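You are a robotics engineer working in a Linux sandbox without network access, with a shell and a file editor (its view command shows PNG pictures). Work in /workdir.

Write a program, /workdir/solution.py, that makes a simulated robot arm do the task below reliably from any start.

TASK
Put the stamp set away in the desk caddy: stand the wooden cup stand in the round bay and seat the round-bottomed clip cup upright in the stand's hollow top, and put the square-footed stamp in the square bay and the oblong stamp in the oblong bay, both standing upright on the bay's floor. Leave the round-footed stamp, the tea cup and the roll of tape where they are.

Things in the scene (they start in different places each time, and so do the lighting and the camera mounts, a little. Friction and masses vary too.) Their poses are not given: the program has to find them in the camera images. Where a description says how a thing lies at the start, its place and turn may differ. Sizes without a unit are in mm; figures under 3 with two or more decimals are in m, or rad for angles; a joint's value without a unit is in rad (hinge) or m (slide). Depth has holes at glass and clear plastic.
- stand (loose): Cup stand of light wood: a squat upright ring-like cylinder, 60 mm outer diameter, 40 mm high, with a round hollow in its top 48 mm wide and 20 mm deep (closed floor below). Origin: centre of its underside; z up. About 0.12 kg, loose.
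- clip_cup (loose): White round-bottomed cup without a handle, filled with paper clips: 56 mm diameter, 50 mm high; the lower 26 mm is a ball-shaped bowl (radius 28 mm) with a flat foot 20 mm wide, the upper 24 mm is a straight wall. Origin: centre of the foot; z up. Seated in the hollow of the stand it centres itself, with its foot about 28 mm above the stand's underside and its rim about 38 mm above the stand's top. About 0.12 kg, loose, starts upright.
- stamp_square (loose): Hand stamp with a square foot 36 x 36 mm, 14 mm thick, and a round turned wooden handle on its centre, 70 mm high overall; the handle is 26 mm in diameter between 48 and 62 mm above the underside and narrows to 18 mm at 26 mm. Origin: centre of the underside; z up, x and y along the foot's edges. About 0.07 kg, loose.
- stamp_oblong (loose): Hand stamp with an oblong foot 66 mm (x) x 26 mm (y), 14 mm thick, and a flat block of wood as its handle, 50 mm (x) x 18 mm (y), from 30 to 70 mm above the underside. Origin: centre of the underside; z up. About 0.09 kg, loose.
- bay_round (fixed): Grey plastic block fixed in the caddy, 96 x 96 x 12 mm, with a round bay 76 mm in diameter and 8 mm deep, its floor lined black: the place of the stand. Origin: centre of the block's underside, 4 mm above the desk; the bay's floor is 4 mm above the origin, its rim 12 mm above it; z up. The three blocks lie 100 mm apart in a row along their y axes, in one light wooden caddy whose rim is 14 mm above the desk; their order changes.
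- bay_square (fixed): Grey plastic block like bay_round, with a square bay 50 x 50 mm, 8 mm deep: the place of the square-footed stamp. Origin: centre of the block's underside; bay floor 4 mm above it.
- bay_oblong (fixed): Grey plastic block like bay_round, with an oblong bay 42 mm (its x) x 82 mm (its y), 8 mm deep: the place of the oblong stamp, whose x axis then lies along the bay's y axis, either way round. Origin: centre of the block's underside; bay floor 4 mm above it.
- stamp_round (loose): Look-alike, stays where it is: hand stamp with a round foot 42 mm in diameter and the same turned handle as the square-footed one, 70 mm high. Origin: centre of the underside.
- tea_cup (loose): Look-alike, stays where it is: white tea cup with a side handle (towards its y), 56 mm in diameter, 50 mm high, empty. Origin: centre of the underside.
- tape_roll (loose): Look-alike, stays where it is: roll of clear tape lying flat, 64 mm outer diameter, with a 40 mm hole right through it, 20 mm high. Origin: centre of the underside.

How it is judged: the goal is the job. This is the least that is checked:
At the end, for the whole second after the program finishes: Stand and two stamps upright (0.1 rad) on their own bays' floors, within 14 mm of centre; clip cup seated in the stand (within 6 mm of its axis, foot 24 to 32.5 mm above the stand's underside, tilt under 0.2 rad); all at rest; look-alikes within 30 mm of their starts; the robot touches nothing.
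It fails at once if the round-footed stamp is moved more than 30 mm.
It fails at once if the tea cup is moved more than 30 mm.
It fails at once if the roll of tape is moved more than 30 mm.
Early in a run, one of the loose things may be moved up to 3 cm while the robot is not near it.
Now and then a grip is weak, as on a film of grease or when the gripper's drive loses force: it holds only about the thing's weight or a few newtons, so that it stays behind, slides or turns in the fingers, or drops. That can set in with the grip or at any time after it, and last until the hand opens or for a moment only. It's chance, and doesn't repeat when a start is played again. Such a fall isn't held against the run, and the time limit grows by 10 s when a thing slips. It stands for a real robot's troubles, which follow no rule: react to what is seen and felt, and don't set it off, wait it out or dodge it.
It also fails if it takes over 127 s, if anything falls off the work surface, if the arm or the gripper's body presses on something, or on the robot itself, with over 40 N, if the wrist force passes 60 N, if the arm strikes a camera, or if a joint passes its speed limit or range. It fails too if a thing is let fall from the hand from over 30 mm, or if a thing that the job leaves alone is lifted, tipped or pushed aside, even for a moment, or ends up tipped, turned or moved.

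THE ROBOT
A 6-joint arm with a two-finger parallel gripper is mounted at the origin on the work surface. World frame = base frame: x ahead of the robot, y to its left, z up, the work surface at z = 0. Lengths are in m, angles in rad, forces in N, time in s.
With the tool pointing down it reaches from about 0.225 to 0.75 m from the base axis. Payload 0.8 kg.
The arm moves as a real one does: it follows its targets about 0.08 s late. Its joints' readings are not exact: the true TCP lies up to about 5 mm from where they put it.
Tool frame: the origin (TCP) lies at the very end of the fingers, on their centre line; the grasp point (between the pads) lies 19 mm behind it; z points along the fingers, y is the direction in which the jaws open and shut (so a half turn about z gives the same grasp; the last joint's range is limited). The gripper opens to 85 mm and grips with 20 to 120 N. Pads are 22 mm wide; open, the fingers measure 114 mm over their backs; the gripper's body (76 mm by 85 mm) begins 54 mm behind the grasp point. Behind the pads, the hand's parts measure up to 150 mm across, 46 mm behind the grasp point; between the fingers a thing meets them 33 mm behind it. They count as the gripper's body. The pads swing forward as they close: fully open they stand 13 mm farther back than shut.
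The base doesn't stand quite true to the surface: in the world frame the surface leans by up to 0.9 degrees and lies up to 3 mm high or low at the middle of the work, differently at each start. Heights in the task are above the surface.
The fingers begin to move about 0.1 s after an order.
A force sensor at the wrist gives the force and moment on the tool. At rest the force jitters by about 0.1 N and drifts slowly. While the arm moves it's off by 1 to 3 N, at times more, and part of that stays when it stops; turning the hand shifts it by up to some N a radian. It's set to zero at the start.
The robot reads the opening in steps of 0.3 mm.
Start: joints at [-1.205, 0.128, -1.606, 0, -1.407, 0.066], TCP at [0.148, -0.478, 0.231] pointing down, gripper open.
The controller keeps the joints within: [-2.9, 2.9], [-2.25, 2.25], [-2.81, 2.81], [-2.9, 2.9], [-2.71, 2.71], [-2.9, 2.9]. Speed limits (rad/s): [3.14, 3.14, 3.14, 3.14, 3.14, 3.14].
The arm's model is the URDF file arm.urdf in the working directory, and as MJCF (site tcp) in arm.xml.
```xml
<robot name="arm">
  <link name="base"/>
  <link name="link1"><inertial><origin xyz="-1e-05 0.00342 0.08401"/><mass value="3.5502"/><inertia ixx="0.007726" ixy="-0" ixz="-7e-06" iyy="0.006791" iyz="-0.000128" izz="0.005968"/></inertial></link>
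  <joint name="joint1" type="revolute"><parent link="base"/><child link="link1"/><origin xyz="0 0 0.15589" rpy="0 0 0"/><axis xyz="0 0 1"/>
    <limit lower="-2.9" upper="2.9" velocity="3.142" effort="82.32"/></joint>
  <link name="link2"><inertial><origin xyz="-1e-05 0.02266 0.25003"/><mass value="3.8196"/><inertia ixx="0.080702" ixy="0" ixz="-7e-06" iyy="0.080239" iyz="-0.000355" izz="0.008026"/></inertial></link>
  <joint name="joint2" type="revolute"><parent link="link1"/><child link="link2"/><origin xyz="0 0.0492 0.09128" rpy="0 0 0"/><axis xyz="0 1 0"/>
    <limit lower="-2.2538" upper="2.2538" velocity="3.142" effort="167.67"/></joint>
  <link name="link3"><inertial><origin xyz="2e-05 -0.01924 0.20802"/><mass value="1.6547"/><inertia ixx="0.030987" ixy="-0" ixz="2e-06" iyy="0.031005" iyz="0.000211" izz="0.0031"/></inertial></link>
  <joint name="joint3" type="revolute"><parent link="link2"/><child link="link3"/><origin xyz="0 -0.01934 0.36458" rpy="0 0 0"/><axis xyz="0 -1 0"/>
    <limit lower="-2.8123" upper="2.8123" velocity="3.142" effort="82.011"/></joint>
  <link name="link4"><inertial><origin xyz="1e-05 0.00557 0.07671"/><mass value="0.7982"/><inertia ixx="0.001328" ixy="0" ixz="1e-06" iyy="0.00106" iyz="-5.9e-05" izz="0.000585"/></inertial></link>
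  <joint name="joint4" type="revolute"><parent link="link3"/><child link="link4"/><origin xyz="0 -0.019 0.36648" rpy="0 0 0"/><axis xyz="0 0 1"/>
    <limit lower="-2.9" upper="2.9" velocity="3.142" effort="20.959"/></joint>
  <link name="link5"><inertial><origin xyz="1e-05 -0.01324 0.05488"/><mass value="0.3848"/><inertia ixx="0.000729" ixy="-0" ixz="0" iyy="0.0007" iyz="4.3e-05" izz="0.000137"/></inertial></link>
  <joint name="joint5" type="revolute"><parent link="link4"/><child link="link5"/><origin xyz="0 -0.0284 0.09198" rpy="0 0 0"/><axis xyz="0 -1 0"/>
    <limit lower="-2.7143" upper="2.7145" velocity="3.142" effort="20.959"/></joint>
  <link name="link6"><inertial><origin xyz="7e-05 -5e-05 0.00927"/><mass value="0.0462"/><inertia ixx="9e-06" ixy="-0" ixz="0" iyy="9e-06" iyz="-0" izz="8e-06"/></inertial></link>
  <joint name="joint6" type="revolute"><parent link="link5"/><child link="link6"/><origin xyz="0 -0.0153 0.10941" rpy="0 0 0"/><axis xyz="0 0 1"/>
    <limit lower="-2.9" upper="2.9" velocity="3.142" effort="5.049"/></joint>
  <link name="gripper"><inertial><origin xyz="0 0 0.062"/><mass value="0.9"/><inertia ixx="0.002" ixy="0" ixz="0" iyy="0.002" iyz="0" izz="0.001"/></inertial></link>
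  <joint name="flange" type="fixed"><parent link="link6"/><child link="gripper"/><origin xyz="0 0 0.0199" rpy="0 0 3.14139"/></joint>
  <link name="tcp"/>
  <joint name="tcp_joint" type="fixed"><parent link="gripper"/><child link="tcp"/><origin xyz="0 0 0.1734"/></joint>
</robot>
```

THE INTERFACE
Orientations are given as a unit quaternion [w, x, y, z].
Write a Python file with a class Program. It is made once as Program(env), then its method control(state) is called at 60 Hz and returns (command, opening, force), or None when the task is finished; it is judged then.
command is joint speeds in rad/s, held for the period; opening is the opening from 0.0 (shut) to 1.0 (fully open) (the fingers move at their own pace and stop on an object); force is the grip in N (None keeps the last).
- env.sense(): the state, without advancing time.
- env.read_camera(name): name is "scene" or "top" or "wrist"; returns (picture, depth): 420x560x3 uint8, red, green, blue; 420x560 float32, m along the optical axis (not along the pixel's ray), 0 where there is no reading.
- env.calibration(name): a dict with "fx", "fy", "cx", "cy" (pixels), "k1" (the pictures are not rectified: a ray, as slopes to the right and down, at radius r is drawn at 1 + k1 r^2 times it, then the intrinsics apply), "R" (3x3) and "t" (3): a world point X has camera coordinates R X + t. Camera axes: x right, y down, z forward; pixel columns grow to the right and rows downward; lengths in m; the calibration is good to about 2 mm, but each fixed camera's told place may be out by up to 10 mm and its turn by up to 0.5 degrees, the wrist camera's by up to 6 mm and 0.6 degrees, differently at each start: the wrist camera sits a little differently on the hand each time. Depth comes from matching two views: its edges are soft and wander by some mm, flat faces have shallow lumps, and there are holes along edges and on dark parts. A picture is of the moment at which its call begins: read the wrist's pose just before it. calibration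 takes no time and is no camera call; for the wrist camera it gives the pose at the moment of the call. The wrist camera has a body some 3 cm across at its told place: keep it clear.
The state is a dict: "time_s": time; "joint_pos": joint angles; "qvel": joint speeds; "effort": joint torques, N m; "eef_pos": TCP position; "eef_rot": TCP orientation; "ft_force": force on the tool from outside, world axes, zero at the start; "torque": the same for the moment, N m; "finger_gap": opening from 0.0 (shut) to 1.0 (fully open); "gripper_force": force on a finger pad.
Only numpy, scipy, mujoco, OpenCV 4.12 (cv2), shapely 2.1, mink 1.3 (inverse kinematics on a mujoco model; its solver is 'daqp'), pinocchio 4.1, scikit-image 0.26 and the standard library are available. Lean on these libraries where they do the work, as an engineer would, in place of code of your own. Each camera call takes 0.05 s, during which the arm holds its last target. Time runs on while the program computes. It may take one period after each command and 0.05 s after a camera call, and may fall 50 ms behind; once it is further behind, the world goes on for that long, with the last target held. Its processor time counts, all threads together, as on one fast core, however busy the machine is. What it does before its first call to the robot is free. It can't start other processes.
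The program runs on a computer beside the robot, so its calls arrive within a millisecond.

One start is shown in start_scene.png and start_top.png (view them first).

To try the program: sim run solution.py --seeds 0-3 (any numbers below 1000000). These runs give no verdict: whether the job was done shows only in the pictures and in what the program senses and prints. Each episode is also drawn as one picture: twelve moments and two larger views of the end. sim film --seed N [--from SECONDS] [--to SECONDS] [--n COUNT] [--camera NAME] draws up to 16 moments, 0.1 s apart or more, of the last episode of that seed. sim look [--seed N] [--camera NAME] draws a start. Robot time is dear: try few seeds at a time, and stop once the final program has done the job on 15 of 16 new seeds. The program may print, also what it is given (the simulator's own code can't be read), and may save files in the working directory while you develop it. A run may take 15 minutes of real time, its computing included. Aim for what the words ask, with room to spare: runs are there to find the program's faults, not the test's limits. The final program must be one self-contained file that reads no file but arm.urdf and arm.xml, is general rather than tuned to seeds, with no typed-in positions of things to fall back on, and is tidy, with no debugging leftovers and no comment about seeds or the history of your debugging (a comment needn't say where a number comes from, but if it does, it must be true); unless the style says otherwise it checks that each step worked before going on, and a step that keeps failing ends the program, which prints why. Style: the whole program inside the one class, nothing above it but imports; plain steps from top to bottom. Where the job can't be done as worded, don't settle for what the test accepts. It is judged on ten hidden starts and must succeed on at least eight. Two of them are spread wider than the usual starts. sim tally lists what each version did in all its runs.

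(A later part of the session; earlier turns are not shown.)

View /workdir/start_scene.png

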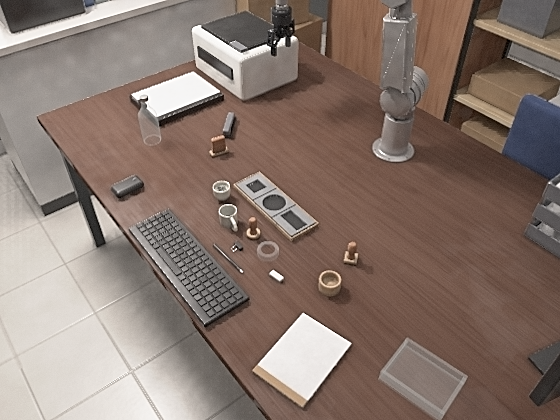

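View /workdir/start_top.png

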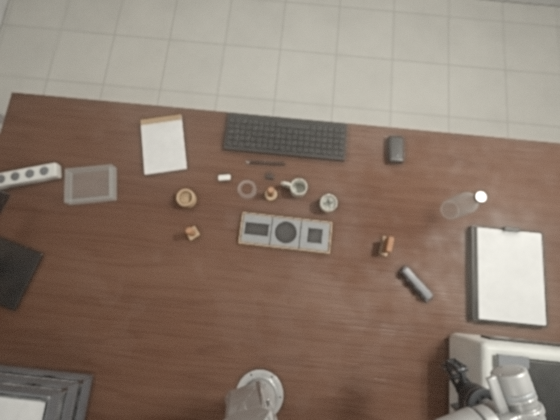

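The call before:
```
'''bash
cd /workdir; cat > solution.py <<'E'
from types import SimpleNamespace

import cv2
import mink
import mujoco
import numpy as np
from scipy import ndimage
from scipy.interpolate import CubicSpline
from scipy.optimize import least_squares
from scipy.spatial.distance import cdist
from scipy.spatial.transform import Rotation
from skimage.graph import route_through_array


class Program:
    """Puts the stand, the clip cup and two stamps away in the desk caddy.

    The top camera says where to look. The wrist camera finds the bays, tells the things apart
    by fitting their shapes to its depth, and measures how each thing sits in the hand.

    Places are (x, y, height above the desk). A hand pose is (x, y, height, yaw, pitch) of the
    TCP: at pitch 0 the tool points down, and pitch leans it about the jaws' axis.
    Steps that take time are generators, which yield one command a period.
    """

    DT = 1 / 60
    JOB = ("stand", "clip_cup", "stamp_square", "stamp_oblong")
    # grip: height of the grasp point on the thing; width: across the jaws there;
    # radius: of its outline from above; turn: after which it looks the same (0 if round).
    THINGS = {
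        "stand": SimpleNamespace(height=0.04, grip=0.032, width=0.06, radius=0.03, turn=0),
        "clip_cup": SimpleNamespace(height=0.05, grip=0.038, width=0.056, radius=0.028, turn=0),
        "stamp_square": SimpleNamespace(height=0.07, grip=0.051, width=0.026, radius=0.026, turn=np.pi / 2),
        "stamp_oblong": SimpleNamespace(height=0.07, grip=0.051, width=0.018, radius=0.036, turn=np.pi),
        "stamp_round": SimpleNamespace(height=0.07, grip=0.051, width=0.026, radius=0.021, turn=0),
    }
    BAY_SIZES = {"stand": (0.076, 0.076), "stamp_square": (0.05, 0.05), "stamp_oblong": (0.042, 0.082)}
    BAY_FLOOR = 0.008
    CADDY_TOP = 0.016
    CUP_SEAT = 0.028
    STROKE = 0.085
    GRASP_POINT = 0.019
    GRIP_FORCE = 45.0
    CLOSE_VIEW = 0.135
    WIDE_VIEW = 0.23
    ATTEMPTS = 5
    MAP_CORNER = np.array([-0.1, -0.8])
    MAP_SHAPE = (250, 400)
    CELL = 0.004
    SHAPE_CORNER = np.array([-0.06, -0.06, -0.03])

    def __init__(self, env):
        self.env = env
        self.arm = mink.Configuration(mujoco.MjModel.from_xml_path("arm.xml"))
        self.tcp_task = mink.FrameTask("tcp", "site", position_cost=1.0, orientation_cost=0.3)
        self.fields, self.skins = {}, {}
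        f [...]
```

View /workdir/m.png

```text
data/s1799219097.pkl [ 0.8 -0.2  3.3] 0.0894479751586914
[[ 369.9 -448.7]
 [ 535.   230.4]
 [ 551.5 -206.4]
 [ 584.2 -321.1]
 [ 621.1  334. ]
 [ 622.6 -349.4]
 [ 634.3  160.1]
 [ 662.7    6.3]] [430.   6.] 0.4788858890533447 0.21990341
3 0.03 {'stamp_square': array([ 615.4, -331.2])}
    [ 377.8 -442.5] 39 False 2258 None [('stand', 555, -2063)] 0.06
    [ 554.7 -203.4] 72 True 713 ('stamp_oblong', array([ 553.1, -200.8,    0.1]), 0.02) [('ip_cup', 226, -778), ('square', 273, 159), ('square', 273, 159), ('square', 268, 154), ('oblong', 671, 671), ('_round', 283, 127)] 0.33
    [ 601.8 -333.8] 49 True 464 None [('stand', 266, -1654), ('ip_cup', 276, -1508)] 0.11
4 0.04 {'stamp_oblong': array([428. ,   6.8])}
    [532.2 229.1] 49 False 1460 ('clip_cup', array([532.3, 228.9,   0.4]), 0.034) [('stand', 1066, 818), ('ip_cup', 1168, 1166)] 0.07
    [ 554.  -202.7] 71 True 1635 ('stamp_oblong', array([ 551.4, -204.2,    0.1]), 0.028) [('ip_cup', 359, -685), ('square', 383, 49), ('square', 387, 91), ('square', 385, 65), ('oblong', 1292, 1288), ('_round', 480, 380)] 0.20
    [631.5 155.9] 71 True 816 ('stamp_square', array([629.7, 159.5,   0.2]), 0.009) [('ip_cup', 392, -506), ('square', 728, 726), ('square', 728, 722), ('square', 728, 722), ('oblong', 411, -923), ('_round', 656, 574)] 0.20
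    [661.1   9.5] 72 True 423 ('stamp_round', array([659.4,  11.3,   0.3]), 0.044) [('ip_cup', 216, -1146), ('square', 352, 290), ('square', 373, 331), ('square', 372, 326), ('oblong', 295, -409), ('_round', 387, 387)] 0.18
5 0.10 {}
    [532.7 228.1] 48 True 1274 ('clip_cup', array([533.4, 226.1,  -0.3]), 0.013) [('stand', 928, 690), ('ip_cup', 980, 978)] 0.09
    [604.5 348.2] 40 True 1359 ('stand', array([605.4, 347.8,  -0.1]), 0.011) [('stand', 1218, 1218)] 0.04
    [629.7 161.8] 71 True 789 ('stamp_square', array([629.6, 158.8,  -0. ]), 0.023) [('ip_cup', 391, -665), ('square', 714, 714), ('square', 714, 714), ('square', 714, 714), ('oblong', 423, -765), ('_round', 651, 611)] 0.24
6 0.03 {}
    [532.8 228.2] 49 True 1489 ('clip_cup', array([532.4, 227.2,  -0.3]), 0.024) [('stand', 1119, 943), ('ip_cup', 1207, 1207)] 0.06
    [605.  345.2] 41 False 1999 ('stand', array([604.4, 348. ,   0. ]), 0.004) [('stand', 1936, 1936)] 0.03
    [631.1 159.3] 71 True 526 ('stamp_square', array([630.4, 157.2,   0.2]), 0.021) [('ip_cup', 283, -1301), ('square', 505, 505), ('square', 505, 505), ('square', 506, 506), ('oblong', 400, -222), ('_round', 471, 429)] 0.19
7 0.03 {}
    [529.5 202.3] 27 False 73 None [] 0.00
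    [ 549.  -191.8] 57 False 1025 None [('stand', 377, -2197), ('ip_cup', 418, -2582)] 0.08
    [631.6 151.2] 68 False 961 ('stamp_square', array([629.9, 159.1,   0.1]), 0.019) [('ip_cup', 288, -1210), ('square', 923, 923), ('square', 922, 922), ('square', 923, 923), ('oblong', 448, -1166), ('_round', 807, 803)] 0.19
    [662.3   9.8] 71 True 438 ('stamp_round', array([659.6,  11.3,   0.4]), 0.042) [('ip_cup', 236, -1238), ('square', 405, 381), ('square', 403, 377), ('square', 411, 375), ('oblong', 338, -352), ('_round', 417, 417)] 0.21
8 0.03 {}
    [ 534.4 -377.4] 70 False 1683 ('stamp_oblong', array([ 533. , -384.4,   -0.2]), 0.011) [('ip_cup', 474, -2482), ('square', 479, 93), ('square', 480, 102), ('square', 475, 83), ('oblong', 1320, 1304), ('_round', 465, 311)] 0.22
    [ 626.1 -137. ] 49 True 1563 ('clip_cup', array([ 627.1, -135.9,   -0.3]), 0.026) [('stand', 1138, 884), ('ip_cup', 1242, 1242)] 0.07
    [ 661.6 -233.3] 50 False 842 None [('stand', 554, -2190), ('ip_cup', 491, -1791)] 0.07
9 0.03 {'stand': array([420.5, -93.1]), 'stamp_oblong': array([431.9,   6.2]), 'stamp_square': array([443.6, 107. ])}
10 0.03 {'stamp_square': array([442.7, 106.4]), 'stamp_oblong': array([431.1,   6.5]), 'stand': array([418.3, -93.5])}
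11 0.03 {'stand': array([458.4, -26.3]), 'stamp_oblong': array([464.5,  74.1]), 'stamp_square': array([ 451.9, -126.5])}
data/s1799219099.pkl [ 0.1  1.6 -5.3] 0.09026789665222168
[[ 376.7 -490.3]
 [ 510.6  292.6]
 [ 533.5  333.8]
 [ 572.5   53.1]
 [ 604.7  246.1]
 [ 626.8  328.6]
 [ 644.7 -155.3]
 [ 681.  -228.5]] [ 442. -118.] 0.6051461696624756 0.21988775
3 0.05 {'stamp_oblong': array([ 439.7, -208. ])}
    [ 398.3 -465.3] 39 False 1147 None [('stand', 485, -1101)] 0.06
    [ 643.4 -146.6] 71 True 988 ('stamp_oblong', array([ 642.3, -143.5,   -0.1]), 0.009) [('ip_cup', 303, -663), ('square', 459, 315), ('square', 453, 307), ('square', 457, 313), ('oblong', 911, 905), ('_round', 452, 264)] 0.23
    [ 676.8 -217.5] 48 False 1338 ('clip_cup', array([ 677.6, -216.3,   -0.2]), 0.018) [('stand', 960, 726), ('ip_cup', 1053, 1053)] 0.07
4 0.03 {'stamp_square': array([444.4,  -9.1])}
    [572.1  59.2] 40 True 1408 ('stand', array([572.4,  61.5,  -0.1]), 0.008) [('stand', 1295, 1295)] 0.04
    [ 642.9 -141.6] 71 True 930 ('stamp_oblong', array([ 642.5, -144.8,   -0.1]), 0.008) [('ip_cup', 312, -718), ('square', 459, 265), ('square', 459, 263), ('square', 458, 262), ('oblong', 863, 863), ('_round', 479, 257)] 0.28
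    [ 676.8 -211.4] 49 False 1268 ('clip_cup', array([ 677.3, -217. ,    0.1]), 0.025) [('stand', 739, -183), ('ip_cup', 1003, 1003)] 0.09
5 0.05 {}
    [530.7 320.4] 48 True 762 None [('stand', 507, -1621), ('ip_cup', 431, -1257)] 0.10
    [555.2  53.3] 40 True 1810 ('stand', array([553.2,  51.8,   0. ]), 0.013) [('stand', 1635, 1631)] 0.03
    [598.9 252. ] 71 True 470 ('stamp_square', array([597.9, 251. ,  -0.1]), 0.029) [('ip_cup', 203, -1261), ('square', 426, 426), ('square', 426, 426), ('square', 424, 424), ('oblong', 336, -226), ('_round', 376, 288)] 0.24
    [624.3 329.5] 71 True 481 ('stamp_round', array([624.7, 331. ,   0.2]), 0.018) [('ip_cup', 253, -1211), ('square', 429, 405), ('square', 435, 413), ('square', 418, 394), ('oblong', 353, -327), ('_round', 450, 450)] 0.19
6 0.03 {}
    [536.  326.5] 50 False 1755 None [('stand', 750, -1512), ('ip_cup', 892, -528)] 0.12
    [555.9  52.3] 40 True 1995 ('stand', array([554.5,  51.6,  -0. ]), 0.007) [('stand', 1916, 1916)] 0.04
    [601.8 248.8] 71 True 647 ('stamp_square', array([600.1, 250.7,   0. ]), 0.001) [('ip_cup', 355, -1005), ('square', 613, 613), ('square', 613, 613), ('square', 613, 613), ('oblong', 472, -300), ('_round', 571, 513)] 0.25
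    [626.5 325.6] 71 False 1036 ('stamp_round', array([625.1, 328.9,   0.1]), 0.013) [('ip_cup', 598, -504), ('square', 944, 916), ('square', 937, 911), ('square', 924, 880), ('oblong', 589, -829), ('_round', 990, 990)] 0.22
7 0.03 {}
    [556.5  50.7] 40 False 1825 ('stand', array([554.7,  51.6,  -0.1]), 0.005) [('stand', 1785, 1785)] 0.02
    [ 643.6 -142.3] 71 False 1379 ('stamp_oblong', array([ 642.4, -144.6,   -0.2]), 0.006) [('ip_cup', 431, -851), ('square', 672, 470), ('square', 672, 468), ('square', 675, 471), ('oblong', 1266, 1244), ('_round', 680, 422)] 0.21
8 0.03 {'stamp_oblong': array([ 438.3, -209.5])}
    [ 643.  -146.6] 71 True 726 ('stamp_oblong', array([ 642.3, -143.5,    0. ]), 0.012) [('ip_cup', 281, -937), ('square', 276, 102), ('square', 286, 126), ('square', 289, 133), ('oblong', 688, 688), ('_round', 292, 184)] 0.21
    [ 667.9 -218.5] 49 False 941 ('clip_cup', array([ 681.6, -219. ,    0.3]), 0.055) [('stand', 629, 511), ('ip_cup', 662, 662)] 0.07
9 0.03 {'stamp_square': array([447.4,  -9.7])}
    [557.6  49.3] 40 False 1857 ('stand', array([555.8,  51.8,  -0. ]), 0.011) [('stand', 1751, 1751)] 0.03
10 0.03 {'stamp_square': array([445.9,  -9.4]), 'stand': array([ 443.1, -109.2])}
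    [552.7  50.9] 41 True 1954 ('stand', array([554.1,  51.3,   0. ]), 0.011) [('stand', 1870, 1870)] 0.03
    [ 648.  -127.2] 32 False 436 None [] 0.00
11 0.04 {'stand': array([ 443.6, -108.7]), 'stamp_square': array([ 440.6, -189.8])}
    [536.6  51.2] 41 False 570 ('stand', array([556.4,  50.9,   0.3]), 0.011) [('stand', 515, 515)] 0.03
data/s3.pkl [ 0.4 -0.1 -4. ] 0.09329342842102051
[[ 377.  -465.4]
 [ 573.1  262.2]
 [ 590.2  386.7]
 [ 591.5 -307.8]
 [ 631.3 -152.6]
 [ 660.6 -213. ]
 [ 692.1 -102.9]
 [ 698.8 -219.8]] [474. -30.] 0.581580638885498 0.21998595
3 0.05 {'stamp_oblong': array([ 473.7, -117.3]), 'stamp_square': array([471.2, -14.3])}
    [ 378.8 -450.5] 39 True 1948 None [('stand', 297, -1203)] 0.05
    [ 586.7 -291.1] 71 True 522 ('stamp_square', array([ 588.9, -289.4,    0. ]), 0.019) [('ip_cup', 251, -1281), ('square', 462, 462), ('square', 461, 461), ('square', 462, 462), ('oblong', 380, -302), ('_round', 414, 388)] 0.29
    [ 618.3 -138.1] 71 True 934 ('stamp_round', array([ 620.5, -133.6,   -0.1]), 0.021) [('ip_cup', 490, -538), ('square', 812, 776), ('square', 817, 773), ('square', 807, 743), ('oblong', 543, -791), ('_round', 833, 833)] 0.30
    [ 655.3 -205. ] 49 False 747 None [('stand', 398, -610), ('ip_cup', 475, -217)] 0.13
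4 0.05 {'stand': array([467.2,  83.1]), 'stamp_square': array([470.5, -17.9]), 'stamp_oblong': array([ 473.2, -116.6])}
    [ 617.5 -131.4] 71 True 762 ('stamp_round', array([ 617.8, -133.3,   -0.1]), 0.02) [('ip_cup', 331, -1109), ('square', 663, 611), ('square', 652, 602), ('square', 627, 555), ('oblong', 488, 42), ('_round', 671, 671)] 0.29
    [ 655.4 -204.5] 49 False 895 None [('stand', 373, -1451), ('ip_cup', 404, -1356)] 0.10
    [660.1 -86.1] 50 False 92 None [('stand', 77, -1107), ('ip_cup', 85, -1477)] 0.05
5 0.03 {'stand': array([466.4,  83.5]), 'stamp_square': array([468.9, -15.4])}
    [547.4 275.8] 40 True 1274 ('stand', array([547. , 274.2,  -0.1]), 0.012) [('stand', 1131, 1129)] 0.03
    [574.1 386.6] 71 False 731 ('stamp_oblong', array([580.3, 392.1,   0.1]), 0.025) [('ip_cup', 249, -621), ('square', 206, -138), ('square', 208, -146), ('square', 205, -145), ('oblong', 675, 675), ('_round', 243, 149)] 0.17
6 0.03 {}
    [548.9 273.1] 41 True 1629 ('stand', array([548.3, 274.9,   0. ]), 0.004) [('stand', 1552, 1552)] 0.02
7 0.03 {'stamp_square': array([471.2, -18.4])}
    [ 618.3 -131.6] 71 True 1014 ('stamp_round', array([ 617.9, -134.1,   -0.1]), 0.024) [('ip_cup', 339, -1505), ('square', 894, 838), ('square', 889, 865), ('square', 863, 833), ('oblong', 630, -484), ('_round', 930, 930)] 0.20
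    [ 666.4 -171.9] 28 False 309 None [] 0.00
    [666.7 -87.4] 50 False 555 ('clip_cup', array([686.5, -87.9,  -0.2]), 0.046) [('stand', 432, 182), ('ip_cup', 502, 502)] 0.06
8 0.03 {'stamp_square': array([470.4, -17. ]), 'stamp_oblong': array([ 473.9, -117.8])}
    [ 407.1 -408.4] 34 False 493 None [('stand', 245, -353)] 0.04
    [ 587.1 -288.6] 71 True 734 ('stamp_square', array([ 586.8, -290.5,   -0.1]), 0.018) [('ip_cup', 296, -1418), ('square', 705, 705), ('square', 704, 704), ('square', 705, 705), ('oblong', 442, -942), ('_round', 657, 543)] 0.19
    [ 618.  -137.5] 71 True 724 ('stamp_round', array([ 619.1, -134.4,   -0. ]), 0.002) [('ip_cup', 366, -1066), ('square', 659, 623), ('square', 656, 628), ('square', 648, 592), ('oblong', 445, -661), ('_round', 674, 674)] 0.24
    [ 638.8 -232.2] 46 False 164 None [('stand', 107, -727), ('ip_cup', 133, -2413)] 0.08
9 0.03 {'stamp_square': array([471.1, -18.8]), 'stand': array([469.4,  82.4])}
10 0.05 {'stand': array([466.5,  80.3]), 'stamp_square': array([468.6, -19.7]), 'stamp_oblong': array([ 472. , -118.3])}
    [ 614.2 -131.2] 38 False 577 None [('stand', 270, -1456)] 0.05
11 0.05 {'stand': array([467.1,  82.7]), 'stamp_oblong': array([ 473.2, -117.4]), 'stamp_square': array([470.2, -17.5])}
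```

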